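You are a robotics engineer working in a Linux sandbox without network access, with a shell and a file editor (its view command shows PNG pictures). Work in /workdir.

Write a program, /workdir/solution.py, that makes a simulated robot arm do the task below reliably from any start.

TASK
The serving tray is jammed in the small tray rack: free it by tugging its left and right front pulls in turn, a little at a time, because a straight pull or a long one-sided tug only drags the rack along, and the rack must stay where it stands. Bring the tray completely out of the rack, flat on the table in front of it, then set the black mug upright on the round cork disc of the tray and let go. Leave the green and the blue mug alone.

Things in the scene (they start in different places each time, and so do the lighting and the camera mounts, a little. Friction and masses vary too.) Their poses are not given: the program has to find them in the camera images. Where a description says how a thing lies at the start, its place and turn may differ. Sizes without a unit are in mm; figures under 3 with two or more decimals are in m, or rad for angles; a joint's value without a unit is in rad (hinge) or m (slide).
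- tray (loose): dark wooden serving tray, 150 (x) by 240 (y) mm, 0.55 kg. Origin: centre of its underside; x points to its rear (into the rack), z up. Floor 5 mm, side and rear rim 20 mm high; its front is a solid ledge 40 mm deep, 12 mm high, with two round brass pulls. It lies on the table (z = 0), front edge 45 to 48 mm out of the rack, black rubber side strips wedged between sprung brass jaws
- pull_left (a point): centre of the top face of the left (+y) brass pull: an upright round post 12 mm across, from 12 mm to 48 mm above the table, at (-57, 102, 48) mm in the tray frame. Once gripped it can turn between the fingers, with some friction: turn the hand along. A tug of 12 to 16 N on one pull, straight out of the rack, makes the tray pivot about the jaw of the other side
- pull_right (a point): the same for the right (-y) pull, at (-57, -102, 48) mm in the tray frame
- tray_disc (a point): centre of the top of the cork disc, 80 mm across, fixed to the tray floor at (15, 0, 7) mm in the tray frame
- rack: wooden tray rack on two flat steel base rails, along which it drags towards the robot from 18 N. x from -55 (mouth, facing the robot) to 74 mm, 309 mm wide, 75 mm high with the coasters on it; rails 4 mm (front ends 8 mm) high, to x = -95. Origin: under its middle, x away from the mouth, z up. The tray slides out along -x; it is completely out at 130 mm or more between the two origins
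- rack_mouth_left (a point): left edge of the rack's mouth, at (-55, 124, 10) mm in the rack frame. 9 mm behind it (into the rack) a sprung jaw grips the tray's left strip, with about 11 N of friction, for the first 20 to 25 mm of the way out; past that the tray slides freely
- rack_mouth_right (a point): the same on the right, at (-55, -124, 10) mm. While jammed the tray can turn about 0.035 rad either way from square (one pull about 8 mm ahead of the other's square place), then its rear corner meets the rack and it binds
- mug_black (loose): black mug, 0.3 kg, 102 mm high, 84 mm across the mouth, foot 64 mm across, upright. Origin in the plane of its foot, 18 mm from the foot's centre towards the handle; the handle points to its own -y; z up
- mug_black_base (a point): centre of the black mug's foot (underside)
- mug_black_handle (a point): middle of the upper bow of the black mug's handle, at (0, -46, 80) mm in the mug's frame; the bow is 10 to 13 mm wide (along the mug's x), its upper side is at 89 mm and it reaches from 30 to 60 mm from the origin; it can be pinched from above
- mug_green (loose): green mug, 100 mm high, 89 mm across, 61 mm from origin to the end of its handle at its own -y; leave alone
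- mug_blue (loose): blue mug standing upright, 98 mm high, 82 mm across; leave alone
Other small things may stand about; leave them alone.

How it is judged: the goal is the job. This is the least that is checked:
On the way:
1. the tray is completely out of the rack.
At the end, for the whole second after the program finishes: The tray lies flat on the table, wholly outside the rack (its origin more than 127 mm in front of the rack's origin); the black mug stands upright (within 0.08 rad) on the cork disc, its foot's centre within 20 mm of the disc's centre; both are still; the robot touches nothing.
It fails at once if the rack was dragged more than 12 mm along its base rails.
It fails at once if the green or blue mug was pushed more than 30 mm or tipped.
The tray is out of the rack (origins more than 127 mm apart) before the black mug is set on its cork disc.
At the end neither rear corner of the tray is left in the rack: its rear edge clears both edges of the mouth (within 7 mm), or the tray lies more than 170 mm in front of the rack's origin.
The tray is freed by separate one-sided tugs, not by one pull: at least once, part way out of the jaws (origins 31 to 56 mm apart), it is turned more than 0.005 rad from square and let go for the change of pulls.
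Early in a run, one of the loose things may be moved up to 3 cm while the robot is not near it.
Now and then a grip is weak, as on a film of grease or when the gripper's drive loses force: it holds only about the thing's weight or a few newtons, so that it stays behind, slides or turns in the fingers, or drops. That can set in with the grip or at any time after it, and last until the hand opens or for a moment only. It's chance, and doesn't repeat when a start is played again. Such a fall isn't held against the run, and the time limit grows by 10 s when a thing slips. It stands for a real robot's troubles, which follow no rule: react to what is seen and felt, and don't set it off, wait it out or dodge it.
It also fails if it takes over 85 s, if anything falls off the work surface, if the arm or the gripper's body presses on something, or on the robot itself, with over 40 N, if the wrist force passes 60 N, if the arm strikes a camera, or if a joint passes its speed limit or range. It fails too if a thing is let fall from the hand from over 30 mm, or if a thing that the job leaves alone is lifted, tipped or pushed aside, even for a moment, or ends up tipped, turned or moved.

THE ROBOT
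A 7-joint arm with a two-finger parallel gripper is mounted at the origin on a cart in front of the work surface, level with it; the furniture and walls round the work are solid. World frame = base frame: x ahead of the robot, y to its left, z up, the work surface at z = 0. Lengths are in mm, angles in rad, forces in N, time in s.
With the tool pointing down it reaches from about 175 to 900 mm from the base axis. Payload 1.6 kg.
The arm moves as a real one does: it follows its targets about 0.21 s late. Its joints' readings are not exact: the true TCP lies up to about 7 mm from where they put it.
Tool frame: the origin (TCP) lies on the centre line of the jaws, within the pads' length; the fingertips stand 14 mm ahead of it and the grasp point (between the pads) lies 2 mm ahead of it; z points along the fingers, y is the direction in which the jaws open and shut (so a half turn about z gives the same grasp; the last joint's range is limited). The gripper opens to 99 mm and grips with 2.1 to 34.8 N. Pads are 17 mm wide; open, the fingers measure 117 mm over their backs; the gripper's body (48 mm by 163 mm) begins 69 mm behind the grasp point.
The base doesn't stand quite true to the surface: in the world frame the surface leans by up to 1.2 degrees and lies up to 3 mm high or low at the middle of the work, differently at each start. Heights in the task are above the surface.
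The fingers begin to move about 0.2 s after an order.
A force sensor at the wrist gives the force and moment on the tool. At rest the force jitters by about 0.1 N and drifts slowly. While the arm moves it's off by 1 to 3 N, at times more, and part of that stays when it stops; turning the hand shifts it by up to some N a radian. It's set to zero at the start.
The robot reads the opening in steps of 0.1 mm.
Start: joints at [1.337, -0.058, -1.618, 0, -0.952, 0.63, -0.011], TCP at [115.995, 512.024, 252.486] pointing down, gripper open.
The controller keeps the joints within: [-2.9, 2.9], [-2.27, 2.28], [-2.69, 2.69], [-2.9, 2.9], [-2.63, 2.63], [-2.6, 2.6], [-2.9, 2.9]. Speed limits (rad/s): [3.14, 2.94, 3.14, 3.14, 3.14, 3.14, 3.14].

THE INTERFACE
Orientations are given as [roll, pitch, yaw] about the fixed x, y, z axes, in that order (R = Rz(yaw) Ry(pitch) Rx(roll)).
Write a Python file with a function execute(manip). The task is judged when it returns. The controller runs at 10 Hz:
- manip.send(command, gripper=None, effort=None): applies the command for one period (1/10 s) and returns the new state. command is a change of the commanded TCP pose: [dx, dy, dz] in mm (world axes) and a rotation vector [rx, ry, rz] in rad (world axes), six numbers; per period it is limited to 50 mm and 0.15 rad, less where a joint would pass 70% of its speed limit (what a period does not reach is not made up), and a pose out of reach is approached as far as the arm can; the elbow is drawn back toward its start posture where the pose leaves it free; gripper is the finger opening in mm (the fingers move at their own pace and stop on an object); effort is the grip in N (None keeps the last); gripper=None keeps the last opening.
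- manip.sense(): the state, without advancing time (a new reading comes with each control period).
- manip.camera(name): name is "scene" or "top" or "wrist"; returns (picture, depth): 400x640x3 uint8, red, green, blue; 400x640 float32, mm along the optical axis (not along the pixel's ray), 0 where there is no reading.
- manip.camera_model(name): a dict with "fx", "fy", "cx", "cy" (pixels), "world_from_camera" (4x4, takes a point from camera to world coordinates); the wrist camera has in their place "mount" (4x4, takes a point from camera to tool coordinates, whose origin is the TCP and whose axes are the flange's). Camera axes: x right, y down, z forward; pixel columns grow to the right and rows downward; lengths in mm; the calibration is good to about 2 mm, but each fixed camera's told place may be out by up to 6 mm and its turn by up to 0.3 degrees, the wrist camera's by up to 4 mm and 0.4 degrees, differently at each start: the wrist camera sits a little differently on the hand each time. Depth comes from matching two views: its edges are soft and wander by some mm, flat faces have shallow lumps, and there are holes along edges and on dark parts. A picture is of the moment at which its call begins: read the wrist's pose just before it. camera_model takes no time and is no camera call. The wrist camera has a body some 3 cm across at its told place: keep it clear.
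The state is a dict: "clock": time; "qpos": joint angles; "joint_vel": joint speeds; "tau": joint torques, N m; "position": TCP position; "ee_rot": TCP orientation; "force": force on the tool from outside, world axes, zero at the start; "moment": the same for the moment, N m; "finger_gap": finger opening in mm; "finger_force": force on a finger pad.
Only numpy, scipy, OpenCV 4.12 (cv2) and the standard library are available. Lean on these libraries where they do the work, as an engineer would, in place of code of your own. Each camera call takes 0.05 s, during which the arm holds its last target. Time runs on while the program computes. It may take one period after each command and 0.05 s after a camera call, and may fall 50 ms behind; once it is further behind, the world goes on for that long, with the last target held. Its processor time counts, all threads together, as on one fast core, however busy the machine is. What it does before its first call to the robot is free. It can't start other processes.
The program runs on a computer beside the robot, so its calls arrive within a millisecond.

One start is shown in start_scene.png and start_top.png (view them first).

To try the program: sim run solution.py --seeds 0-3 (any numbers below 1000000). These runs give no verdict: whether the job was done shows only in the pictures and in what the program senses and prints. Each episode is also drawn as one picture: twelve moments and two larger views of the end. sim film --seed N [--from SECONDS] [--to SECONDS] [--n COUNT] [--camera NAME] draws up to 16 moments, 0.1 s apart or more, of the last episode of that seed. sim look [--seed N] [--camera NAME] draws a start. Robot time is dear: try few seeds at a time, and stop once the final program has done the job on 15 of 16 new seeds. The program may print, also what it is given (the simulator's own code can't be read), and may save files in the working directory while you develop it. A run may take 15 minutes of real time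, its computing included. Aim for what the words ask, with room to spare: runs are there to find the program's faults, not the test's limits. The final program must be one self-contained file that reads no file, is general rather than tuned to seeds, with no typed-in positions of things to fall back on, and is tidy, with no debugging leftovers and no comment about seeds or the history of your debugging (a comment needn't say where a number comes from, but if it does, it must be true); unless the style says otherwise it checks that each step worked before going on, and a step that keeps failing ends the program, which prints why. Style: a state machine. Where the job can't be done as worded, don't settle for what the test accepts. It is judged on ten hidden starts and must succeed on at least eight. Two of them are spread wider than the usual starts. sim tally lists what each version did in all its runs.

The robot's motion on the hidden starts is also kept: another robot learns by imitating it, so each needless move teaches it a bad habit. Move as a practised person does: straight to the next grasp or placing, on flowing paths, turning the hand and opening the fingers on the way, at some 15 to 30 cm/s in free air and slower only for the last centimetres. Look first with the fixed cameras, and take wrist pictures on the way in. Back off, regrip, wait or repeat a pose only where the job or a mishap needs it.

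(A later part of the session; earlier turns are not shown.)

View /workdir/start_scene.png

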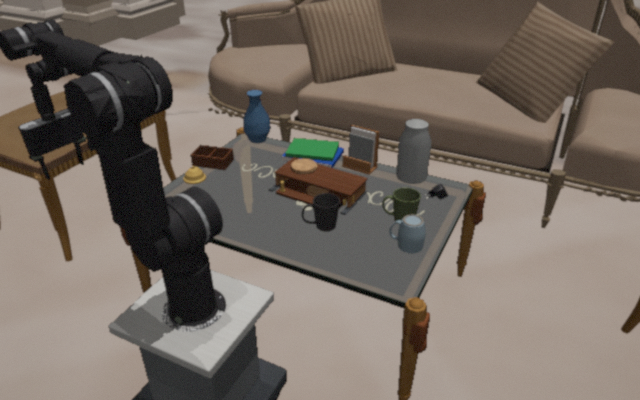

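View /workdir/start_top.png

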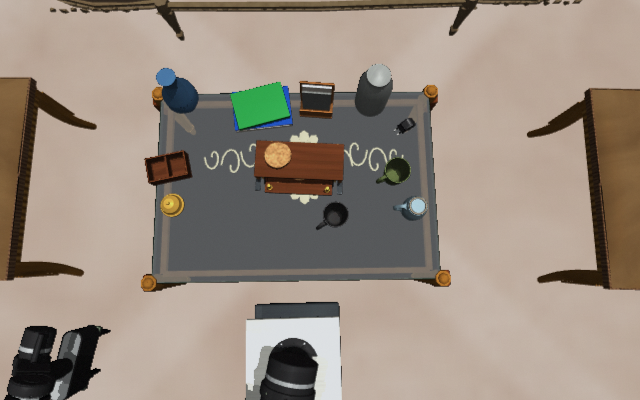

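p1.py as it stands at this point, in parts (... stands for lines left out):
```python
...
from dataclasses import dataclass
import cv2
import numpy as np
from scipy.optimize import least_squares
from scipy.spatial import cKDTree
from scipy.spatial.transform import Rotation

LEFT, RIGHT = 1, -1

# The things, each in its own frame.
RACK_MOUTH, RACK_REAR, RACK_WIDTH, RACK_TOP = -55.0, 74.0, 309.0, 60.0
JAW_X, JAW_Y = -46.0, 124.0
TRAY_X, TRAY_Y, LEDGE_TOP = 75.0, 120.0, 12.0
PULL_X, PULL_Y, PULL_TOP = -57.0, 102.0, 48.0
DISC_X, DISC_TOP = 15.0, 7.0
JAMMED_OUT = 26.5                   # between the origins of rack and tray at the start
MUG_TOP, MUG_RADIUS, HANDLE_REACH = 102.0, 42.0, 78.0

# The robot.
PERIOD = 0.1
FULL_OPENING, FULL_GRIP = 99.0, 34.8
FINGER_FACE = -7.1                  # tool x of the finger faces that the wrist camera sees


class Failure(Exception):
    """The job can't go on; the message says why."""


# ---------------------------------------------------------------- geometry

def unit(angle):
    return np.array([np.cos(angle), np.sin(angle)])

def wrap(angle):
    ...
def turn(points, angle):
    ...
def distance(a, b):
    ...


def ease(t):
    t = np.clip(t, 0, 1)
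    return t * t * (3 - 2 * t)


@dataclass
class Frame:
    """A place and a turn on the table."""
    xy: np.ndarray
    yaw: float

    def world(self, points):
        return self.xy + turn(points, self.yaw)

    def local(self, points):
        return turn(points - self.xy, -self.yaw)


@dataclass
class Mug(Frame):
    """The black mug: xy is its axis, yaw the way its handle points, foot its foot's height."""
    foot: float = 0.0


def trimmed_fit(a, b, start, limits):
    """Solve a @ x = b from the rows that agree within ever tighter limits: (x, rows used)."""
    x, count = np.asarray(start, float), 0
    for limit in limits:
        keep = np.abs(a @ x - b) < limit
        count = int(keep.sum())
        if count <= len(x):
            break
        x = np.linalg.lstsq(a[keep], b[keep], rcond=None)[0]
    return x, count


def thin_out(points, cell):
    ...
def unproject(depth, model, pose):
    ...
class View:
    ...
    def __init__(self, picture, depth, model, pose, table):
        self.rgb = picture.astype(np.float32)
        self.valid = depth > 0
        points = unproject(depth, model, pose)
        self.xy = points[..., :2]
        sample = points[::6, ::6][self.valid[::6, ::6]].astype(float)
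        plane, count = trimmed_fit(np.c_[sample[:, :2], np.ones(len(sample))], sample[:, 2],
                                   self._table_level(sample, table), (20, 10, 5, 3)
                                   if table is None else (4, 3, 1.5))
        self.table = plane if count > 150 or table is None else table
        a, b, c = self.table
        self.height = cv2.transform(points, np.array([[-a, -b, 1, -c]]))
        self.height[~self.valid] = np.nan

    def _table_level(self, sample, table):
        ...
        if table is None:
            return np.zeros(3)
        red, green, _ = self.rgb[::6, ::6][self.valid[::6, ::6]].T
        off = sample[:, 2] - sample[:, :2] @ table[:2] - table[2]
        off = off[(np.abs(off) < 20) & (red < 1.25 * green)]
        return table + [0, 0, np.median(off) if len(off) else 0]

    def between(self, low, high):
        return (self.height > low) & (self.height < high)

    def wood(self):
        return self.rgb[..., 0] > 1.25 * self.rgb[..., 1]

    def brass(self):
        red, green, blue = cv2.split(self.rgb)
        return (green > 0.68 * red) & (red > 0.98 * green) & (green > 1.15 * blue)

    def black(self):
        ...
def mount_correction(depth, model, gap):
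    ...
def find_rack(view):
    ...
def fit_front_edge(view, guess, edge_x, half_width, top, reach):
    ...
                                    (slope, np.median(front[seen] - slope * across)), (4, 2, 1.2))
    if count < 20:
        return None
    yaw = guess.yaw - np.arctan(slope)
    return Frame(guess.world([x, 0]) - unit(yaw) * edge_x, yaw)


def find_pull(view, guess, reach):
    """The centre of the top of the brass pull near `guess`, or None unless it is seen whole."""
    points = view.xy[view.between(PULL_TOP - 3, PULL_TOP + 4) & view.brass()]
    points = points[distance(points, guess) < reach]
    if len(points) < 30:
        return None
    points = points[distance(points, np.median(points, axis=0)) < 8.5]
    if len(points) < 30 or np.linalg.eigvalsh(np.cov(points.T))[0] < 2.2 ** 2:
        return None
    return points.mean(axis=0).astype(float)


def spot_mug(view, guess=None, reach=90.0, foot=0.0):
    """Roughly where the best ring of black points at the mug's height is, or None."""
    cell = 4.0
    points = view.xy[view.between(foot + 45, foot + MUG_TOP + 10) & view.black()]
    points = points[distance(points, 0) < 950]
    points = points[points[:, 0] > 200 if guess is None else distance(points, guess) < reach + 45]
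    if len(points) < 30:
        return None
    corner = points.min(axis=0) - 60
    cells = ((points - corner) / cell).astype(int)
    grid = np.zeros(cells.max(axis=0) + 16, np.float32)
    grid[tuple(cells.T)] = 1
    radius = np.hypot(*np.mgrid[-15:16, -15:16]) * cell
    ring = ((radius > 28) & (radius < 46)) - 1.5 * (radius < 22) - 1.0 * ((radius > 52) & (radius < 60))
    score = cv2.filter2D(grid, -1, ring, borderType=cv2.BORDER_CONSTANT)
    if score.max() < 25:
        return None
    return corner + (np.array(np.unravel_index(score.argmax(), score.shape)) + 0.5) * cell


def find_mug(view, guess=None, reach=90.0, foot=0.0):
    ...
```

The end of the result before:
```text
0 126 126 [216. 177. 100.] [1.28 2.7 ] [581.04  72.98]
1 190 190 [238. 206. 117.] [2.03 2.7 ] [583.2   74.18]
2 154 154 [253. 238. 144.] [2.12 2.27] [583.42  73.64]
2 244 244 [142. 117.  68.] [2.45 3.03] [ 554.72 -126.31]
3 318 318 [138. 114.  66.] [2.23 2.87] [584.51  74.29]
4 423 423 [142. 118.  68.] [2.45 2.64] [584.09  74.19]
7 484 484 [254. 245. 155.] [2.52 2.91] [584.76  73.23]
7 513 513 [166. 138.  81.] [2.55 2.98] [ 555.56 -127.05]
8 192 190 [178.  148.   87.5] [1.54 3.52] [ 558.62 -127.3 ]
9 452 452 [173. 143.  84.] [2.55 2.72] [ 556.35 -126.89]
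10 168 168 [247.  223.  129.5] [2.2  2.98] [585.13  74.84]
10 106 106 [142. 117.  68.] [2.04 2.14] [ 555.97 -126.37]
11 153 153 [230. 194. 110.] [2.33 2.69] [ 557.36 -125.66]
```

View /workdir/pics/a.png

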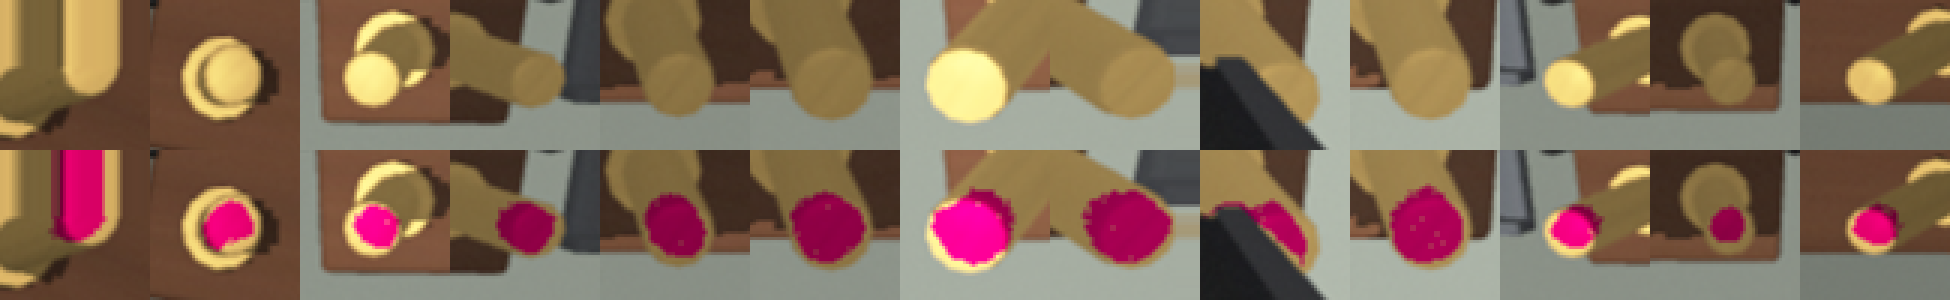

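```bash
cd /workdir; python3 - <<'E'
s=open('p1.py').read()
s=s.replace('''        self.rgb = picture.astype(np.float32)
''','''        self.model, self.pose = model, pose
        self.rgb = picture.astype(np.float32)
''')
s=s.replace('''    def between(self''','''    def cast(self, mask, height):
        """Where the rays of the masked pixels meet that height; this needs no depth."""
        rows, cols = np.nonzero(mask)
        model, eye = self.model, self.pose[:3, 3]
        rays = np.c_[(cols - model["cx"]) / model["fx"], (rows - model["cy"]) / model["fy"],
                     np.ones(len(rows))] @ self.pose[:3, :3].T
        normal = np.array([-self.table[0], -self.table[1], 1])
        reach = (self.table[2] + height - normal @ eye) / (rays @ normal)
        return eye[:2] + rays[:, :2] * reach[:, None]

    def between(self''')
a=s.index('def find_pull');b=s.index('def spot_mug')
s=s[:a]+'''def find_pull(view, guess, reach):
    """The centre of the top of the brass pull near `guess`, or None unless it is seen whole."""
    brass = view.brass()
    top = view.xy[view.between(PULL_TOP - 4, PULL_TOP + 4) & brass]
    top = top[distance(top, guess) < reach]
    if len(top) < 30:
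        return None
    # Depth blurs the top, so the centre is taken from the far end of the post's outline.
    centre = np.median(top, axis=0)
    away = centre - view.pose[:2, 3]
    if np.linalg.norm(away) < 0.15 * (view.pose[2, 3] - PULL_TOP):
        return centre.astype(float)
    sight = Frame(centre, np.arctan2(away[1], away[0]))
    outline = sight.local(view.cast(brass, PULL_TOP))
    outline = outline[(outline[:, 0] > 0) & (distance(outline, 0) < 11)]
    if len(outline) < 30:
        return None
    low, high = np.percentile(outline, [0.5, 99.5], axis=0)
    if abs(high[1] - low[1] - 2 * PULL_RADIUS) > 2:
        return None
    return sight.world([high[0] - PULL_RADIUS, (low[1] + high[1]) / 2])


'''+s[b:]
s=s.replace('PULL_X, PULL_Y, PULL_TOP = -57.0, 102.0, 48.0','PULL_X, PULL_Y, PULL_TOP, PULL_RADIUS = -57.0, 102.0, 48.0, 6.0')
a=s.index('def spot_mug')
s=s[:a]+'''def best_ring(points):
    """The centre of the best mug-sized ring among the points, or None."""
    cell = 4.0
    if len(points) < 30:
        return None
    corner = points.min(axis=0) - 15 * cell
    cells = ((points - corner) / cell).astype(int)
    grid = np.zeros(cells.max(axis=0) + 16, np.float32)
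    grid[tuple(cells.T)] = 1
    radius = np.hypot(*np.mgrid[-15:16, -15:16]) * cell
    ring = np.select([radius < 22, radius < 28, radius < 46, radius < 52, radius < 60],
                     [-1.5, 0, 1, 0, -1])
    score = cv2.filter2D(grid, -1, ring, borderType=cv2.BORDER_CONSTANT)
    if score.max() < 25:
        return None
    return corner + (np.array(np.unravel_index(score.argmax(), score.shape)) + 0.5) * cell


def find_mug(view, guess=None, reach=90.0):
    """The upright black mug, or None: xy is its axis, yaw the way its handle points (or NaN)."""
    black = view.black()
    mask = view.between(45, MUG_TOP + DISC_TOP + 6) & black
    points = np.c_[view.xy[mask], view.height[mask]]
    if guess is None:
        points = points[in_reach(points[:, :2])]
    else:
        points = points[distance(points[:, :2], guess) < reach + MUG_RADIUS]
    centre = best_ring(points[:, :2])
    if centre is None:
        return None
    wall = thin_out(points[distance(points[:, :2], centre) < MUG_RADIUS + 8], 2.5)
    taper = MUG_TAPER * (MUG_TOP - wall[:, 2])
    fit = least_squares(lambda p: distance(wall[:, :2], p[:2]) + taper - p[2],
                        [*centre, MUG_RADIUS], loss="cauchy", max_nfev=15).x
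    if abs(fit[2] - MUG_RADIUS) > 7:
        return None
    # The handle is what sticks out of the outline, apart from the mug's side seen aslant.
    spokes = view.cast(black & ~(view.height < 10) & ~(view.height > 115), HANDLE_TOP) - fit[:2]
    slant = (view.pose[:2, 3] - fit[:2]) * HANDLE_TOP / view.pose[2, 3]
    length = distance(spokes, 0)
    spokes = spokes[(length > 56) & (length < HANDLE_REACH + 8) & (distance(spokes, slant) > 40)]
    yaw = np.arctan2(*np.median(spokes, axis=0)[::-1]) if len(spokes) >= 3 else np.nan
    return Frame(fit[:2], yaw)


def rim_height(view, hand):
    """The height of the rim of the mug between the fingers of `hand`, or None."""
    mask = view.between(40, view.pose[2, 3] - 95) & view.black()
    points = hand.local(view.xy[mask])
    on_rim = (np.abs(distance(points, 0) - MUG_RADIUS) < 10) & (np.abs(points[:, 1]) < 28)
    return np.percentile(view.height[mask][on_rim], 97) if on_rim.sum() > 300 else None


def find_obstacles(view, mug, step):
    """Places where things other than the mug and the arm stand up from the table.

    Pixels whose neighbours differ in height by more than `step` lie on blurred edges.
    """
    mask = view.between(26, 115) & ~view.covered()
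    mask &= cv2.morphologyEx(np.nan_to_num(view.height), cv2.MORPH_GRADIENT, np.ones((3, 3))) < step
    black = cv2.dilate(view.black().astype(np.uint8), np.ones((7, 7)))[mask] > 0
    points = view.xy[mask].astype(float)
    local = mug.local(points)
    handle = (np.abs(local[:, 1]) < 25) & (np.abs(local[:, 0] - 50) < 45)
    own = (distance(local, 0) < 50) | (black & (handle | (distance(local, 0) < 75)))
    return thin_out(points[~own & in_reach(points)], 5.0)
'''
s=s.replace('''    def wood(self)''','''    def covered(self):
        """Pixels on or next to what is higher than the mugs, such as the arm."""
        return cv2.dilate((self.height > 135).astype(np.uint8), np.ones((15, 15))) > 0

    def wood(self)''')
a=s.index('@dataclass\nclass Mug');b=s.index('def trimmed_fit')
s=s[:a]+'''def in_reach(points):
    """Which points lie in front of the robot, where it can work."""
    return (points[..., 0] > 200) & (distance(points, 0) < 950)


'''+s[b:]
s=s.replace('MUG_TOP, MUG_RADIUS, HANDLE_REACH = 102.0, 42.0, 78.0','MUG_TOP, MUG_RADIUS, MUG_TAPER = 102.0, 42.0, 0.11\nHANDLE_TOP, HANDLE_REACH = 85.0, 78.0')
open('p1.py','w').write(s)
E
cat > p2.py <<'E'


# ---------------------------------------------------------------- motion
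# A pose is [x, y, z, yaw] of the TCP, with the tool pointing down.

def curve(start, control, end, count):
    t = np.linspace(0, 1, count)[:, None]
    return (1 - t) ** 2 * start + 2 * t * (1 - t) * control + t ** 2 * end


def trajectory(poses, speed, blend):
    """One pose for each period along a path through `poses`, its corners rounded over `blend`."""
    scale = np.array([1, 1, 1, 180.0])      # mm of path that a radian of turn counts for
    poses = np.array(poses, float) * scale
    poses = poses[np.r_[True, distance(poses[1:], poses[:-1]) > 0.01]]
    if len(poses) < 2:
        return poses / scale
    pieces = [poses[:1]]
    for i in range(1, len(poses) - 1):
        ends = []
        for j in (i - 1, i + 1):
            most = 0.9 if j in (0, len(poses) - 1) else 0.5
            share = min(most, blend / distance(poses[j], poses[i]))
            ends.append(poses[i] + (poses[j] - poses[i]) * share)
        pieces.append(curve(ends[0], poses[i], ends[1], 12))
    path = np.vstack(pieces + [poses[-1:]])
    along = np.r_[0, np.cumsum(distance(path[1:], path[:-1]))]
    s = np.linspace(0, along[-1], 400)
    pace = np.minimum(speed, np.sqrt(2 * np.minimum(SPEED_UP * s, SLOW_DOWN * (s[-1] - s))))
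    clock = np.r_[0, np.cumsum(2 * np.diff(s) / (pace[1:] + pace[:-1]))]
    ticks = np.linspace(0, clock[-1], int(np.ceil(clock[-1] / PERIOD)) + 1)[1:]
    s = np.interp(ticks, clock, s)
    return np.column_stack([np.interp(s, along, axis) for axis in path.T]) / scale


class Robot:
    """The arm, the gripper and the cameras."""

    def __init__(self, manip):
        self.manip = manip
        self.state = manip.sense()
        self.target = np.r_[self.state["position"], self.state["ee_rot"][2]]
        self.table = None
        self.top = None
        self.wrist = manip.camera_model("wrist")
        self.mount = np.array(self.wrist["mount"], float)

    @property
    def xy(self):
        return np.array(self.state["position"][:2])

    @property
    def height(self):
        return self.state["position"][2] - self.table @ [*self.xy, 1]

    @property
    def force(self):
        return np.array(self.state["force"])

    @property
    def gap(self):
        return self.state["finger_gap"]

    def pose(self, xy, height, yaw):
        return np.array([*xy, height + self.table @ [*xy, 1], yaw])

    def nearest_yaw(self, yaw, to=None):
        """Of the hand's turns that give the same grasp as `yaw`, the one nearest to `to`."""
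        to = self.target[3] if to is None else to
        return to + wrap(2 * (yaw - to)) / 2

    def step(self, pose=None, opening=None):
        """One control period towards `pose`; None holds the target."""
        change = np.zeros(4) if pose is None else pose - self.target
        self.target = self.target + change
        self.state = self.manip.send([*change[:3], 0, 0, change[3]], opening, FULL_GRIP)

    def close(self):
        """Shut the fingers and return the gap at which they stop."""
        self.step(opening=0)
        self.step()
        for _ in range(12):
            before = self.gap
            self.step()
            if before - self.gap < 0.5 and (self.state["finger_force"] > 1 or self.gap < 2):
                break
        return self.gap

    def open(self, opening):
        """Open the fingers until they have let go; they go on opening by themselves."""
        enough = min(self.gap + 4, opening - 1)
        for _ in range(10):
            self.step(opening=opening)
            if self.gap >= enough:
                return
        raise Failure("the fingers do not open")

    def calibrate_wrist(self):
        _, depth = self.manip.camera("wrist")
        self.mount[:3, 3] += mount_correction(depth, self.wrist, self.gap)

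    def wrist_view(self):
        state = self.manip.sense()
        tool = np.eye(4)
        tool[:3, :3] = Rotation.from_euler("xyz", state["ee_rot"]).as_matrix()
        tool[:3, 3] = state["position"]
        view = View(*self.manip.camera("wrist"), self.wrist, tool @ self.mount, self.table)
        self.table = view.table
        return view

    def top_view(self):
        """The top camera's view; what the arm hides is filled in from the last one."""
        model, last = self.manip.camera_model("top"), self.top
        view = View(*self.manip.camera("top"), model, np.asarray(model["world_from_camera"]), None)
        if last is None:
            self.table = view.table
        else:
            hidden = view.covered()
            for new, old in ((view.rgb, last.rgb), (view.xy, last.xy), (view.height, last.height)):
                new[hidden] = old[hidden]
        self.top = view
        return view


class Move:
    """A flowing move through some poses. Each turn of a loop over it runs one period.

    `goal` may be changed on the way: the rest of the path is drawn over to end there.
    """

    def __init__(self, robot, poses, speed=TRAVEL_SPEED, blend=40.0, tolerance=2.5):
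        self.robot, self.tolerance = robot, tolerance
        self.path = trajectory([robot.target, *poses], speed, blend)
        self.goal = self.path[-1].copy()
        self.passed = set()

    def __iter__(self):
        shift = np.zeros(4)
        for tick in range(len(self.path) + 5):
            left = len(self.path) - tick
            shift += (self.goal - self.path[-1] - shift) / np.clip(left / 3, 1, 2.5)
            self.robot.step(self.path[min(tick, len(self.path) - 1)] + shift, self.opening)
            yield tick
            if left <= 1 and self.remaining < self.tolerance:
                return

    opening = None      # the order to the fingers, which may also be given on the way

    @property
    def remaining(self):
        return distance(self.robot.state["position"], self.goal[:3])

    def passes(self, *marks):
        """True in the period in which the hand first comes within one of these distances."""
        new = {mark for mark in marks if self.remaining < mark} - self.passed
        self.passed |= new
        return bool(new)

    def run(self):
        for _ in self:
            pass


# ---------------------------------------------------------------- planning

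def clearance(obstacles, centres, handle, jaws):
    """The free room round the held mug at each centre, its handle and the jaws lying as given."""
    handle, jaws = unit(handle).T, unit(jaws).T
    discs = [(0, MUG_RADIUS), (52 * handle, 9), (70 * handle, 9), (50 * jaws, 11), (-50 * jaws, 11)]
    return np.min([obstacles.query(centres + at)[0] - radius for at, radius in discs], axis=0)


def choose_mug_grasp(obstacles, mug):
    """The hand's turn, as near square to the handle as leaves room for the open fingers."""
    yaws = mug.yaw + np.linspace(-0.9, 0.9, 19)
    jaws = 55 * unit(yaws + np.pi / 2).T
    room = np.minimum(obstacles.query(mug.xy + jaws)[0], obstacles.query(mug.xy - jaws)[0])
    return yaws[np.argmax(np.minimum(room, 30) - 8 * np.abs(yaws - mug.yaw))]


def plan_carry(obstacles, mug, goal, hand_yaw):
    """(places on the way, height of the foot): low if a gentle curve is clear, else over all."""
    line = goal.xy - mug.xy
    length = max(np.linalg.norm(line), 1.0)
    aside = turn(line / length, np.pi / 2)
    turned = wrap(goal.yaw - mug.yaw) * np.linspace(0, 1, 33)
    for bow in sorted(np.arange(-240, 241, 30), key=abs):
        for share in (0.5, 0.2, 0.0):
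            path = curve(mug.xy, mug.xy + share * line + bow * aside, goal.xy, len(turned))
            room = clearance(obstacles, path, mug.yaw + turned, hand_yaw + np.pi / 2 + turned)
            need = np.minimum(room[0] - 1 + 0.15 * distance(path, mug.xy),
                              room[-1] - 4 + 0.03 * distance(path, goal.xy))
            on_table = path[:, 0] > min(mug.xy[0], goal.xy[0]) - 50
            if np.all((room >= np.minimum(need, CARRY_ROOM)) & on_table):
                return (path[4:-1:4] if bow else path[:0]), CARRY_LOW
    return path[:0], CARRY_HIGH


# ---------------------------------------------------------------- the job

class Job:
    """The state machine. Each state is a method that returns the next one, or None when done.

    survey -> reach_pull -> grip_pull -> tug -> release_pull -> reach_pull ... (sides in turn)
           -> draw -> release_pull -> reach_mug -> grip_mug -> carry_mug -> release_mug
    A black mug that stands in the tray's way is first set aside, by the same four mug states.
    """

    def __init__(self, manip):
        self.robot = Robot(manip)
        self.rack = self.tray = self.mug = None
        self.rack_from_top = self.rack_at_start = None
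        self.top_error = np.zeros(2)        # what the wrist camera adds to the top camera's places
        self.mug_from_top = None
        self.obstacles_from_top = self.obstacles_nearby = np.zeros((0, 2))
        self.side = LEFT
        self.free = set()                   # the sides that have left their jaws
        self.skews = []                     # readings of the tray's turn since it last moved
        self.rest_force = np.zeros(3)
        self.tries = {}

    def run(self):
        state = self.survey
        while state:
            state = state()

    def count(self, trouble, limit):
        self.tries[trouble] = self.tries.get(trouble, 0) + 1
        if self.tries[trouble] > limit:
            raise Failure(trouble)

    # What is known.

    @property
    def out(self):
        """How far the tray's origin lies in front of the rack's."""
        return -self.rack.local(self.tray.xy)[0]

    @property
    def skew(self):
        """The tray's turn from square; positive when its left side is ahead."""
        return np.mean(self.skews[-3:]) if self.skews else wrap(self.tray.yaw - self.rack.yaw)

    def tray_is_out(self):
        return self.out - TRAY_Y * abs(np.sin(self.skew)) > CLEAR_OUT

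    def pull(self, side):
        return self.tray.world([PULL_X, side * PULL_Y])

    def disc(self):
        return self.tray.world([DISC_X, 0])

    def lane_gap(self, points):
        """The distance of the points from the ground that the tray sweeps on its way out."""
        far, near = -DRAW_OUT - TRAY_X, RACK_MOUTH
        local = self.rack.local(points)
        return distance(local, np.clip(local, [far, -TRAY_Y], [near, TRAY_Y]))

    def mug_lane_gap(self, xy):
        handle = xy + HANDLE_REACH * unit(self.mug.yaw)
        return np.minimum(self.lane_gap(xy) - MUG_RADIUS, self.lane_gap(handle))

    def obstacles(self):
        """All that the carried mug must avoid; the rack and the pulls come from their poses."""
        seen = np.vstack([self.obstacles_from_top + self.top_error, self.obstacles_nearby])
        x, y = self.rack.local(seen).T
        on_rack = (x > RACK_MOUTH - 20) & (x < RACK_REAR) & (np.abs(y) < RACK_WIDTH / 2)
        on_tray = (x > -self.out - TRAY_X - 10) & (x < 0) & (np.abs(y) < TRAY_Y)
        rack = np.mgrid[RACK_MOUTH:RACK_REAR:14j, -RACK_WIDTH / 2:RACK_WIDTH / 2:32j]
        return cKDTree(np.vstack([seen[~on_rack & ~on_tray], self.rack.world(rack.reshape(2, -1).T),
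                                  self.pull(LEFT), self.pull(RIGHT)]))

    def look_from_top(self):
        """Find the black mug and the obstacles; true if the mug was seen."""
        view = self.robot.top_view()
        mug = find_mug(view)
        if mug is None:
            return False
        if self.mug is not None:
            mug.yaw = self.mug.yaw
        elif np.isnan(mug.yaw):
            return False
        self.mug_from_top = mug.xy
        self.mug = Frame(mug.xy + self.top_error, mug.yaw)
        self.obstacles_from_top = find_obstacles(view, mug, np.inf)
        return True

    def look_at_tray(self, view, reach=25.0, pulls=(LEFT, RIGHT)):
        """Update the rack and the tray from a wrist view; returns the sides whose pulls it saw."""
        rack = fit_front_edge(view, self.rack, RACK_MOUTH, RACK_WIDTH / 2 - 12, RACK_TOP, reach)
        self.rack = rack or self.rack
        tray = fit_front_edge(view, self.tray, -TRAY_X, TRAY_Y - 8, LEDGE_TOP, reach)
        self.tray = tray or self.tray
        seen = {side: find_pull(view, self.pull(side), reach + 10) for side in pulls}
        seen = {side: xy for side, xy in seen.items() if xy is not None}
        if seen:
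            shift = np.mean([xy - self.pull(side) for side, xy in seen.items()], axis=0)
            self.tray = Frame(self.tray.xy + shift, self.tray.yaw)
        if tray:
            self.skews.append(wrap(self.tray.yaw - self.rack.yaw))
        return set(seen)

    def look_at_mug(self, view):
        """Update the mug and what stands near it from a wrist view; true if it was seen."""
        mug = find_mug(view, self.mug.xy)
        if mug is None:
            return False
        self.mug = Frame(mug.xy, self.mug.yaw if np.isnan(mug.yaw) else mug.yaw)
        self.obstacles_nearby = np.vstack([self.obstacles_nearby, find_obstacles(view, self.mug, 5)])
        return True

    def next_task(self):
        """With the hand empty: the state that goes on with the job."""
        if self.tray_is_out() or self.mug_lane_gap(self.mug.xy) < LANE_ROOM:
            return self.reach_mug
        return self.reach_pull

    def rise(self, height):
        robot = self.robot
        Move(robot, [robot.pose(robot.target[:2], height, robot.target[3])], tolerance=10).run()

    # The states.

    def survey(self):
        """Find the rack and the black mug with the top camera."""
        mug_seen = self.look_from_top()
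        self.rack = self.rack_from_top = find_rack(self.robot.top)
        if self.rack is None or not mug_seen:
            self.count(f"the top camera does not show the {'black mug' if self.rack else 'rack'}", 8)
            self.robot.step()
            return self.survey
        self.robot.calibrate_wrist()
        self.tray = Frame(self.rack.world([-JAMMED_OUT, 0]), self.rack.yaw)
        self.side = min((LEFT, RIGHT), key=lambda side: distance(self.pull(side), self.robot.xy))
        return self.next_task()

    def reach_pull(self):
        """Bring the open fingers down round the pull of `self.side`, looking on the way."""
        robot = self.robot

        def at_pull(height):
            return robot.pose(self.pull(self.side), height, self.tray.yaw - np.pi)

        if robot.height > PULL_HOP + 15:
            move = Move(robot, [at_pull(SAFE_HEIGHT), at_pull(PULL_GRIP)], blend=70)
            marks, reach = (150, 100, 50), 40.0
        elif distance(robot.xy, self.pull(self.side)) < 30:
            move = Move(robot, [at_pull(PULL_GRIP)])
            marks, reach = (50,), 25.0
        else:
            up = robot.pose(robot.target[:2], PULL_HOP, robot.target[3])
            move = Move(robot, [up, at_pull(PULL_HOP), at_pull(PULL_GRIP)], blend=22)
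            marks, reach = (135, 50, 30), 25.0
        move.opening = PULL_OPENING
        seen, before = False, robot.force
        for _ in move:
            if move.passes(*marks) or (not seen and move.remaining < 30):
                seen |= self.side in self.look_at_tray(robot.wrist_view(), reach)
                move.goal = at_pull(PULL_GRIP)
            if move.remaining > 50:
                before = robot.force
            elif robot.force[2] - before[2] > BUMP_FORCE:
                seen = False
                break
        if not seen:
            self.count("the fingers can't be brought round the pull", 3)
            self.rise(SAFE_HEIGHT)
            self.look_at_tray(robot.wrist_view(), 50.0)
            return self.reach_pull
        if self.rack_at_start is None:
            # The jaws hold the tray in the middle of the rack.
            middle = self.rack.world([0, self.rack.local(self.tray.xy)[1]])
            self.rack = self.rack_at_start = Frame(middle, self.rack.yaw)
            self.top_error = self.rack.xy - self.rack_from_top.xy
        return self.grip_pull

    def grip_pull(self):
        robot = self.robot
        dragged = -self.rack_at_start.local(self.rack.xy)[0]
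        if dragged > RACK_DRAG_LIMIT:
            raise Failure(f"the rack has come {dragged:.0f} mm along with the tray")
        self.rest_force = robot.force
        if self.side == LEFT:
            self.look_from_top()
        if abs(robot.close() - 2 * PULL_RADIUS) > 4:
            self.count("the fingers keep missing the pull", 3)
            robot.open(PULL_OPENING)
            self.rise(SAFE_HEIGHT)
            return self.reach_pull
        return self.draw if -self.side in self.free else self.tug

    def tug(self):
        """Swing the tray about the other side's jaw, stopping short of where it binds."""
        robot, side = self.robot, self.side
        self.count("the tray does not come free of the jaws", 14)
        pivot = self.rack.world([JAW_X, -side * JAW_Y])
        outward = -unit(self.rack.yaw)
        lever = PULL_Y + JAW_Y
        stroke = max((TUG_SKEW - side * self.skew) * lever, 1.0)
        start, origin = robot.target.copy(), robot.xy
        sent = moved = load = 0.0
        for _ in range(20):
            sent += np.clip(0.7 * (stroke + ARM_GIVE * load - sent), 0, TUG_SPEED * PERIOD)
            angle = side * sent / lever
            robot.step(np.r_[pivot + turn(start[:2] - pivot, angle), start[2], start[3] + angle])
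            moved = (robot.xy - origin) @ outward
            load = (self.rest_force - robot.force)[:2] @ outward
            if moved > stroke - 0.7 or load > TUG_FORCE_LIMIT or robot.gap < PULL_LOST:
                break
        angle = side * moved / lever
        self.tray = Frame(pivot + turn(self.tray.xy - pivot, angle), self.tray.yaw + angle)
        self.skews = []
        self.look_at_tray(robot.wrist_view(), pulls=())
        followed = robot.gap > PULL_LOST and (robot.xy - self.pull(side)) @ outward < 4
        if followed and load < FREE_FORCE and self.out + side * self.skew * JAW_Y > JAMMED_OUT + 14:
            self.free.add(side)
        return self.release_pull

    def draw(self):
        """Slide the tray straight out by the pull in hand."""
        robot, side = self.robot, self.side
        self.count("the tray does not slide out of the rack", 7)
        outward = -unit(self.rack.yaw)
        end = self.rack.world([PULL_X - DRAW_OUT, side * PULL_Y])
        move = Move(robot, [robot.pose(end, robot.height, robot.target[3] - self.skew)], DRAW_SPEED)
        last = robot.xy
        for tick in move:
            self.tray, last = Frame(self.tray.xy + robot.xy - last, self.tray.yaw), robot.xy
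            load = (self.rest_force - robot.force)[:2] @ outward
            if tick % 4 == 3:
                self.skews = []
                self.look_at_tray(robot.wrist_view(), pulls=())
            if load > TUG_FORCE_LIMIT or robot.gap < PULL_LOST or abs(self.skew) > DRAW_SKEW:
                break
        return self.release_pull

    def release_pull(self):
        """Let go, see where the tray lies, and choose the pull that has fallen behind."""
        robot = self.robot
        robot.step(np.r_[robot.xy, robot.target[2:]], PULL_OPENING)
        robot.open(PULL_OPENING)
        self.skews = []
        self.look_at_tray(robot.wrist_view(), 40.0, pulls=())
        if self.side * self.skew > 0.005:
            self.side = -self.side
        return self.next_task()

    def reach_mug(self):
        """Bring the open fingers down on either side of the mug, looking on the way."""
        robot = self.robot
        self.obstacles_nearby = np.zeros((0, 2))
        from_pull = robot.height < PULL_HOP - 20
        # The last joint is in the middle of its range when the hand's yaw is the bearing less pi.
        easy_yaw = np.arctan2(self.mug.xy[1], self.mug.xy[0]) / 2 - np.pi
        yaw = robot.nearest_yaw(choose_mug_grasp(self.obstacles(), self.mug), easy_yaw)
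        poses = [robot.pose(self.mug.xy, height, yaw) for height in (MUG_HOVER, MUG_GRIP)]
        if robot.height < SAFE_HEIGHT - 15:
            poses.insert(0, robot.pose(robot.target[:2], SAFE_HEIGHT, robot.target[3]))
        move = Move(robot, poses, blend=50)
        seen, before = False, robot.force
        for _ in move:
            if robot.height > SAFE_HEIGHT - 40:
                move.opening = FULL_OPENING
                if from_pull:
                    from_pull = False
                    self.look_at_tray(robot.wrist_view())
            if move.opening and move.passes(150, 110, 75) and self.look_at_mug(robot.wrist_view()):
                if move.remaining > 80:
                    better = robot.nearest_yaw(choose_mug_grasp(self.obstacles(), self.mug), yaw)
                    yaw = better if abs(better - yaw) > 0.2 else yaw
                seen, move.goal = True, robot.pose(self.mug.xy, MUG_GRIP, yaw)
                if distance(self.mug.xy - self.mug_from_top, self.top_error) < 20:
                    self.top_error = self.mug.xy - self.mug_from_top
            if move.remaining > 75 or not move.opening:
                before = robot.force
            elif not seen or robot.force[2] - before[2] > BUMP_FORCE:
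                return self.search_mug
        return self.grip_mug

    def search_mug(self):
        """Back off upwards and look for the mug."""
        robot = self.robot
        self.count("the black mug can't be grasped and carried", 5)
        robot.open(FULL_OPENING)
        self.rise(MUG_HOVER)
        if not self.look_at_mug(robot.wrist_view()) and not self.look_from_top():
            raise Failure("the black mug is nowhere to be seen standing upright")
        return self.reach_mug

    def grip_mug(self):
        self.rest_force = self.robot.force
        if abs(self.robot.close() - 2 * MUG_RADIUS) > 9:
            return self.search_mug
        return self.carry_mug

    def mug_goal(self, obstacles):
        """Where the mug goes and the height of the ground there: the disc, or out of the way."""
        mug = self.mug
        if self.tray_is_out():
            to_rack = wrap(mug.yaw - self.rack.yaw)
            away = np.copysign(max(abs(to_rack), 1.0), to_rack)
            return Frame(self.disc(), self.rack.yaw + away), DISC_TOP
        spots = mug.xy + np.mgrid[-300:301:10, -300:301:10].reshape(2, -1).T
        top = self.robot.top
        table = cKDTree(top.xy[::2, ::2][np.abs(top.height[::2, ::2]) < 12] + self.top_error)
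        good = in_reach(spots) & (self.mug_lane_gap(spots) > LANE_ROOM + 20)
        spots = spots[good]
        room = clearance(obstacles, spots, mug.yaw, self.robot.target[3] + np.pi / 2)
        spots = spots[room > CARRY_ROOM]
        for spot in spots[np.argsort(distance(spots, mug.xy))]:
            around = spot + 55 * unit(np.arange(12) * np.pi / 6).T
            if np.all((table.query(around)[0] < 12) | (distance(around, mug.xy) < 70)):
                return Frame(spot, mug.yaw), 0.0
        raise Failure("the black mug stands in the tray's way and there is no room to set it aside")

    def carry_mug(self):
        """Carry the mug to its place and lower it until it stands, watching that it stays in hand."""
        robot = self.robot
        obstacles = self.obstacles()
        self.mug = Frame(robot.target[:2], self.mug.yaw)
        goal, ground = self.mug_goal(obstacles)
        yaw, grip = robot.target[3], robot.height
        way, lift = plan_carry(obstacles, self.mug, goal, yaw)
        places = np.vstack([self.mug.xy, way, goal.xy])
        yaws = yaw + np.linspace(0, wrap(goal.yaw - self.mug.yaw), len(places))
        poses = [robot.pose(xy, grip + lift, turned) for xy, turned in zip(places, yaws)]
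        poses.append(robot.pose(goal.xy, grip + ground, yaws[-1]))
        move = Move(robot, poses, CARRY_SPEED, blend=20, tolerance=1.5)
        handle = self.mug.yaw - yaw
        for tick in move:
            self.mug = Frame(robot.xy, robot.target[3] + handle)
            if robot.gap < 2 * MUG_RADIUS - 12:
                return self.search_mug
            if tick % 4 == 3:
                rim = rim_height(robot.wrist_view(), Frame(robot.xy, robot.target[3]))
                if rim is None or robot.height - (rim - MUG_TOP) - grip > 12:
                    return self.search_mug
                move.goal = robot.pose(goal.xy, robot.height - (rim - MUG_TOP) + ground - 1.5, yaws[-1])
        return self.release_mug

    def release_mug(self):
        """Let go, lift the hand clear and check where the mug stands."""
        robot = self.robot
        robot.open(FULL_OPENING)
        self.rise(SAFE_HEIGHT + 15)
        view = robot.wrist_view()
        if not self.look_at_mug(view):
            return self.search_mug
        if self.tray_is_out() and distance(self.mug.xy, self.disc()) < PLACE_TOLERANCE:
            return None
        self.count("the black mug does not stay where it is put", 4)
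        return self.next_task()


def execute(manip):
    try:
        Job(manip).run()
        print("Done: the tray is out and the black mug stands on its disc.")
    except Failure as failure:
        print(f"Stopped: {failure}.")
E
python3 - <<'E'
s=open('/workdir/p1.py').read()
s=s.replace('''

class Failure''','''ARM_GIVE = 0.1                      # mm that the arm yields for each newton

# How the job is done.
TRAVEL_SPEED, CARRY_SPEED, DRAW_SPEED, TUG_SPEED = 280.0, 200.0, 60.0, 25.0
SPEED_UP, SLOW_DOWN = 700.0, 400.0  # mm/s^2
SAFE_HEIGHT = 150.0                 # of the TCP, with the fingers well over the mugs
PULL_GRIP, PULL_HOP = 42.0, 84.0    # heights of the TCP; the gripper's body stays over the mugs
PULL_OPENING, PULL_LOST = 42.0, 9.0
TUG_SKEW = 0.027                    # the turn from square at which a tug ends
TUG_FORCE_LIMIT, FREE_FORCE, BUMP_FORCE = 20.0, 6.0, 9.0
RACK_DRAG_LIMIT = 9.0
DRAW_OUT, CLEAR_OUT = 152.0, 136.0  # between the origins: the aim, and the least that will do
DRAW_SKEW = 0.12                    # the turn at which the other pull takes over the drawing
LANE_ROOM, CARRY_ROOM = 10.0, 22.0  # free room beside the moving tray, and round the carried mug
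MUG_GRIP, MUG_HOVER = 80.0, 190.0   # heights of the TCP
CARRY_LOW, CARRY_HIGH = 36.0, 125.0     # heights of the mug's foot
PLACE_TOLERANCE = 12.0


class Failure''')
open('/workdir/p1.py','w').write(s)
E
cat > rec.py <<'E'

import pickle, traceback
np.set_printoptions(precision=1,suppress=True,linewidth=200)
class Rec:
    def __init__(s,m): s.m=m; s.log=[]; s.pics=[]; s.tag=''; s.job=None
    def sense(s): return s.m.sense()
    def camera_model(s,n): return s.m.camera_model(n)
    def camera(s,n):
        st=s.m.sense(); r=s.m.camera(n); s.pics.append((n,st,r,s.m.camera_model(n),s.tag)); return r
    def send(s,c,gripper=None,effort=None):
        st=s.m.send(c,gripper=gripper,effort=effort); j=s.job; s.log.append((s.tag,j.robot.target.copy(),st,(j.rack.xy,j.rack.yaw) if j.rack else None,j.rest_force)); return st
def execute(manip):
    r=Rec(manip); j=r.job=Job(r); st=j.survey
    try:
        while st:
            r.tag=st.__name__; st=st()
            if r.tag!='grip_pull' and j.tray: print(f"{j.robot.state['clock']:5.1f} {r.tag:12s} side {j.side:2d} out {j.out:5.1f} skew {j.skew:6.3f} drag {-j.rack_at_start.local(j.rack.xy)[0] if j.rack_at_start else 0:4.1f} free {j.free or ''} gap {j.robot.gap:.1f}", *(('h-p',j.rack.local(j.robot.xy)-j.rack.local(j.pull(j.side))) if r.tag in('reach_pull','tug','draw') else ('mug',j.mug.xy,round(j.mug.yaw,2),'m-d',j.mug.xy-j.disc()) if 'pull' not in r.tag else ()))
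        print('DONE',j.tries.values())
    except Exception: print(traceback.format_exc())
    k=int(r.pics[0][2][0].astype(int).sum()); print('KEY',k)
    pickle.dump((r.log,r.pics,j.robot.mount),open(f'/workdir/d/r_{k}.pkl','wb'))
E
cat > go.sh <<'E'
cd /workdir; cat p1.py p2.py > solution.py; cat solution.py rec.py > dev.py; sim run dev.py --seeds $1 > run.log
python3 - <<'P'
import re,os
for s,k in re.findall(r'seed (\d+): .*?KEY (\d+)',open('run.log').read(),re.S):
    if os.path.exists(f'd/r_{k}.pkl'): os.rename(f'd/r_{k}.pkl',f'd/run{s}.pkl')
P
cat run.log >> all.log
E
cat > lg.py <<'E'
import sys,pickle
from p1 import *
np.set_printoptions(precision=1,suppress=True,linewidth=200,floatmode='fixed')
log,pics,_=pickle.load(open(f'd/run{sys.argv[1]}.pkl','rb'));a,b=map(float,sys.argv[2:4])
R=[Frame(*l[3]) for l in log if l[0]=='tug'][0]
for tag,t,s,r,f0 in log:
    if a<=s['clock']<=b:
        f=s['force']-f0
        print(f"{s['clock']:.2f} {tag[:9]}",np.r_[R.local(t[:2]),t[2]],np.r_[R.local(s['position'][:2]),s['position'][2]],'F',np.r_[turn(f[:2],-R.yaw),f[2]],f"Mz {s['moment'][2]:.2f} g {s['finger_gap']:.1f} {s['finger_force']:.0f}")
E
python3 t1.py | head -24 | grep -o 'yaw=[^ ]*) [0-9.]*$' | tr -d 'a-z=()' | cut -c1-9 | xargs; bash go.sh 0; cat run.log
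```

```text
.641.6767 .641.5545 .641.4775 .641.6419 .641.4513 .641.9389 .641.3697 .641.4225 .641.5769 .641.4249 .641.5207 .641.6609 .642.0597 .641.2508 .641.6738 .641.6153 .641.5549 .641.7557 .641.6768 .641.7963 .641.7968 .641.7355 .641.4436 .641.2884
seed 0: ran (12.87 s, 0.12 s of it while the program computed)
  peaks (forces smoothed over 0.04 s; joint_speed as a share of its limit): {'wrist_N': 0.75, 'joint_speed': 0.18}
  printed:
      0.0 survey       side  1 out  26.5 skew  0.000 drag  0.0 free  gap 99.1 mug [ 543.8 -461.2] 1.31 m-d [-107.7 -432.4]
      5.0 reach_pull   side  1 out  24.9 skew  0.008 drag  0.0 free  gap 42.0 h-p [-0.2  0.3]
      7.5 reach_pull   side  1 out  25.1 skew  0.006 drag  0.0 free  gap 42.0 h-p [0.2 0.1]
      9.9 reach_pull   side  1 out  25.2 skew  0.006 drag  0.0 free  gap 42.0 h-p [0.4 0.2]
    Traceback (most recent call last):
      File "/workdir/dev.py", line 910, in execute
        r.tag=st.__name__; st=st()
                              ~~^^
      File "/workdir/dev.py", line 700, in reach_pull
        self.count("the fingers can't be brought round the pull", 3)
        ~~~~~~~~~~^^^^^^^^^^^^^^^^^^^^^^^^^^^^^^^^^^^^^^^^^^^^^^^^^^
      File "/workdir/dev.py", line 564, in count
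        raise Failure(trouble)
    program.Failure: the fingers can't be brought round the pull
    
    KEY 108415698
seed 0 drawn, picture: /workdir/pics/film_26_0.png
1 run
```

```bash
cd /workdir; cat > t3.py <<'E'
import sys,pickle
from p1 import *
np.set_printoptions(precision=1,suppress=True,linewidth=200)
def views(seed):
    log,pics,mount=pickle.load(open(f'd/run{seed}.pkl','rb'));tb=None
    for n,s,(im,d),m,tag in pics:
        if n=='top':
            v=View(im,d,m,m['world_from_camera'],None); tb=v.table if tb is None else tb
        elif tag=='survey':continue
        else:
            T=np.eye(4);T[:3,:3]=Rotation.from_euler('xyz',s['ee_rot']).as_matrix();T[:3,3]=s['position']
            v=View(im,d,m,T@mount,tb);tb=v.table
        yield n,s,tag,v
if __name__=='__main__':
  for n,s,tag,view in views(0):
    if n=='top':continue
    brass=view.brass();top = view.xy[view.between(44,52) & brass];top=top[distance(top,[584,74])<30]
    if len(top)<30: print('none',s['position']);continue
    centre = np.median(top, axis=0);away = centre - view.pose[:2, 3]
    sight = Frame(centre, np.arctan2(away[1], away[0]));o = sight.local(view.cast(brass, PULL_TOP));o=o[(o[:,0]>0)&(distance(o,0)<11)]
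    print(s['clock'],s['position'],s['force'],np.percentile(o,[.5,99.5],axis=0).ravel(),find_pull(view,[584,74],30))
E
python3 t3.py; python3 - <<'E'
import pickle,numpy as np
np.set_printoptions(precision=1,suppress=True,linewidth=200)
for l in pickle.load(open('/workdir/d/run0.pkl','rb'))[0][24:45]:print(l[2]['clock'],l[1],l[2]['position'],l[2]['force'])
E
```

```text
2.8 [548.3 124.2 159.9] [ 2.4 -1.2 -1.7] [  0.  -10.3   9.8   9.2] None
3.05 [580.4  93.7 130.9] [ 1.  -2.9  1.8] [  0.  -10.    9.5  10.6] None
3.3 [586.7  84.9  91.3] [ 1.3 -2.2 -0.4] [ 0.  -6.8  7.3 10.6] None
3.45 [586.2  84.3  71.8] [ 0.3 -1.5  0.8] [ 0.  -6.1  7.5 10.6] None
3.6 [585.9  84.2  59.2] [ 0.4 -1.2 -1.3] [ 0.  -5.9  7.  10.7] None
3.75 [585.9  84.2  51.6] [ 0.9 -1.3 -0.6] [ 0.1 -6.   7.1  9.5] None
3.9 [585.9  84.1  47.5] [ 1.1 -1.8 -0.5] [ 0.  -6.1  7.4  8.6] None
4.95 [586.1  84.  144.4] [ 1.3 -1.2 -0.1] [  0.  -10.4   9.   10.4] None
5.1 [585.8  84.  150.6] [ 0.4 -1.4 -0.5] [  0.  -10.1   9.1  10.4] None
5.45 [586.7  84.  139.2] [ 0.5 -1.8  1. ] [  0.  -10.6   8.8  10.6] None
5.8 [586.1  83.8  87.7] [ 1.9 -1.8  0.5] [ 0.  -6.7  7.4 10.7] None
5.95 [585.2  83.7  67.9] [ 2.3 -1.6  0.3] [ 0.  -5.8  7.3 10.6] None
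6.1 [585.8  83.8  57.1] [ 1.3 -0.8 -0. ] [ 0.  -5.7  7.  10.7] None
6.25 [586.2  83.8  50.9] [ 0.5 -1.8 -0. ] [ 0.  -6.1  7.4 10. ] None
6.4 [586.   83.8  47.3] [ 1.  -1.4 -0.4] [ 0.  -5.9  7.4  8.8] None
7.45 [586.4  83.8 144.4] [ 0.7 -0.5 -0.1] [  0.1 -10.4   9.4  10.6] None
7.6 [586.   83.8 150.6] [ 1.2 -1.1 -0.4] [  0.  -10.1   9.4  10.2] None
7.95 [586.6  83.9 139.1] [ 0.4 -1.1  1.1] [  0.  -10.6   9.   10.4] None
8.3 [586.1  83.8  87.7] [ 1.8 -2.1  0.3] [ 0.  -6.1  6.9 10.6] None
8.45 [585.3  83.7  67.9] [-0.4 -1.8 -0. ] [ 0.  -6.2  7.7 10.6] None
8.6 [585.7  83.8  57.1] [ 1.2 -2.  -0.8] [ 0.  -5.7  6.9 10.7] None
8.75 [586.2  83.9  50.9] [ 1.8 -1.1  0.1] [ 0.  -6.   7.2  9.7] None
8.9 [586.   83.9  47.3] [ 1.  -1.6 -0.2] [ 0.  -5.9  7.2  8.6] None
9.95 [586.4  84.  144.4] [ 0.6 -1.1 -0.3] [  0.  -10.7   9.4  10.4] None
10.1 [586.1  83.9 150.6] [ 1.4 -1.2  0.1] [  0.1 -10.4   9.   10.4] None
10.45 [586.6  84.  139.1] [ 0.6 -0.4 -0.1] [  0.  -10.2   9.4  10.5] None
10.8 [586.   83.9  87.7] [-0.4 -3.4  0.5] [ 0.  -6.3  7.2 10.6] None
10.95 [585.2  83.8  67.9] [ 2.  -2.3 -0.7] [ 0.  -6.1  7.5 10.5] None
11.1 [585.6  83.9  57.1] [ 0.9 -2.4 -0.7] [ 0.  -5.9  7.1 10.6] None
11.25 [586.4  84.   51. ] [ 0.9 -1.2  0. ] [ 0.  -5.9  7.2  9.6] None
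11.4 [586.   83.9  47.3] [ 0.8 -1.6 -0.4] [ 0.  -5.9  7.2  8.8] None
2.6 [550.  122.8 160.2  -3.1] [510.5 157.7 169.3] [ 0.2 -2.6 -0.4]
2.7 [568.1 106.5 152.1  -3.2] [529.4 140.8 165.2] [ 0.6  0.2 -1.5]
2.8 [583.2  93.  135.4  -3.2] [548.3 124.2 159.9] [ 2.4 -1.2 -1.7]
2.95 [588.   85.9 113.7  -3.3] [571.6 102.7 144.5] [ 2.4 -1.5  1.1]
3.05 [588.4  83.7  92.8  -3.3] [580.4  93.7 130.9] [ 1.  -2.9  1.8]
3.2 [587.3  83.5  75.8  -3.3] [586.   86.5 105.8] [ 0.6 -2.4 -0.5]
3.3 [586.5  83.6  62.3  -3.3] [586.7  84.9  91.3] [ 1.3 -2.2 -0.4]
3.45 [585.8  83.8  53.   -3.3] [586.2  84.3  71.8] [ 0.3 -1.5  0.8]
3.6 [585.6  83.9  47.3  -3.3] [585.9  84.2  59.2] [ 0.4 -1.2 -1.3]
3.75 [585.8  83.9  45.4  -3.3] [585.9  84.2  51.6] [ 0.9 -1.3 -0.6]
3.9 [585.6  83.9  45.5  -3.3] [585.9  84.1  47.5] [ 1.1 -1.8 -0.5]
4.05 [585.6  83.9  48.4  -3.3] [585.8  84.   46.3] [ 0.8 -1.3 -0. ]
4.15 [585.6  83.9  57.3  -3.3] [585.9  84.   46.6] [ 1.2 -1.4 -0.3]
4.25 [585.6  83.9  72.2  -3.3] [584.8  83.8  49.8] [ 1.2 -2.3 -0.1]
4.35 [585.6  83.9  92.4  -3.3] [584.7  83.8  59.2] [ 1.  -2.3 -2. ]
4.45 [585.6  83.9 111.1  -3.3] [585.5  83.9  74.6] [ 1.8 -0.6 -1.7]
4.55 [585.6  83.9 126.3  -3.3] [586.5  84.1  93.1] [ 2.3  0.1 -1.5]
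4.65 [585.6  83.9 138.2  -3.3] [587.   84.1 110.9] [ 1.8 -1.7 -0.5]
4.75 [585.6  83.9 146.7  -3.3] [586.9  84.1 125.4] [ 0.4 -2.7  0.7]
4.85 [585.6  83.9 151.8  -3.3] [586.4  84.1 136.5] [ 1.2 -2.3 -0.5]
4.95 [585.6  83.9 153.5  -3.3] [586.1  84.  144.4] [ 1.3 -1.2 -0.1]
```

```bash
cd /workdir; python3 - <<'E'
s=open('p1.py').read()
s=s.replace('''        return (green > 0.68 * red) & (red > 0.98 * green) & (green > 1.15 * blue)
''','''        yellow = (green > 1.3 * blue) | ((green > 240) & (green > blue + 15))
        mask = (yellow & (green > 0.72 * red) & (red > 0.95 * green)).astype(np.uint8)
        return cv2.morphologyEx(mask, cv2.MORPH_OPEN, np.ones((3, 3))) > 0
''')
open('p1.py','w').write(s)
E
python3 t3.py | head -15
```

```text
2.8 [548.3 124.2 159.9] [ 2.4 -1.2 -1.7] [ 0.1 -5.6  7.7  6.2] [584.8  75.3]
3.05 [580.4  93.7 130.9] [ 1.  -2.9  1.8] [ 0. -6.  7.  6.] [585.1  75.7]
3.3 [586.7  84.9  91.3] [ 1.3 -2.2 -0.4] [ 0.  -5.7  6.7  6.2] [585.9  75.7]
3.45 [586.2  84.3  71.8] [ 0.3 -1.5  0.8] [ 0.  -5.7  7.2  5.9] [586.   75.5]
3.6 [585.9  84.2  59.2] [ 0.4 -1.2 -1.3] [ 0.  -5.6  6.6  5.9] [586.1  75.4]
3.75 [585.9  84.2  51.6] [ 0.9 -1.3 -0.6] [ 0.  -5.7  6.7  5.7] [586.2  75.4]
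3.9 [585.9  84.1  47.5] [ 1.1 -1.8 -0.5] [ 0.  -5.7  7.1  5.8] [586.2  75.3]
4.95 [586.1  84.  144.4] [ 1.3 -1.2 -0.1] [ 0.1 -5.4  7.7  6.8] [585.2  75.9]
5.1 [585.8  84.  150.6] [ 0.4 -1.4 -0.5] [ 0.  -5.9  7.6  6.4] [585.1  76.1]
5.45 [586.7  84.  139.2] [ 0.5 -1.8  1. ] [ 0.  -5.8  7.4  6.4] [585.2  76. ]
5.8 [586.1  83.8  87.7] [ 1.9 -1.8  0.5] [ 0.  -5.8  6.8  6.1] [585.9  75.7]
5.95 [585.2  83.7  67.9] [ 2.3 -1.6  0.3] [ 0.  -5.5  6.9  5.9] [586.1  75.4]
6.1 [585.8  83.8  57.1] [ 1.3 -0.8 -0. ] [ 0.  -5.6  6.8  6. ] [586.1  75.4]
6.25 [586.2  83.8  50.9] [ 0.5 -1.8 -0. ] [ 0.  -5.9  7.1  5.7] [586.2  75.4]
6.4 [586.   83.8  47.3] [ 1.  -1.4 -0.4] [ 0.  -5.7  7.1  5.9] [586.2  75.4]
```

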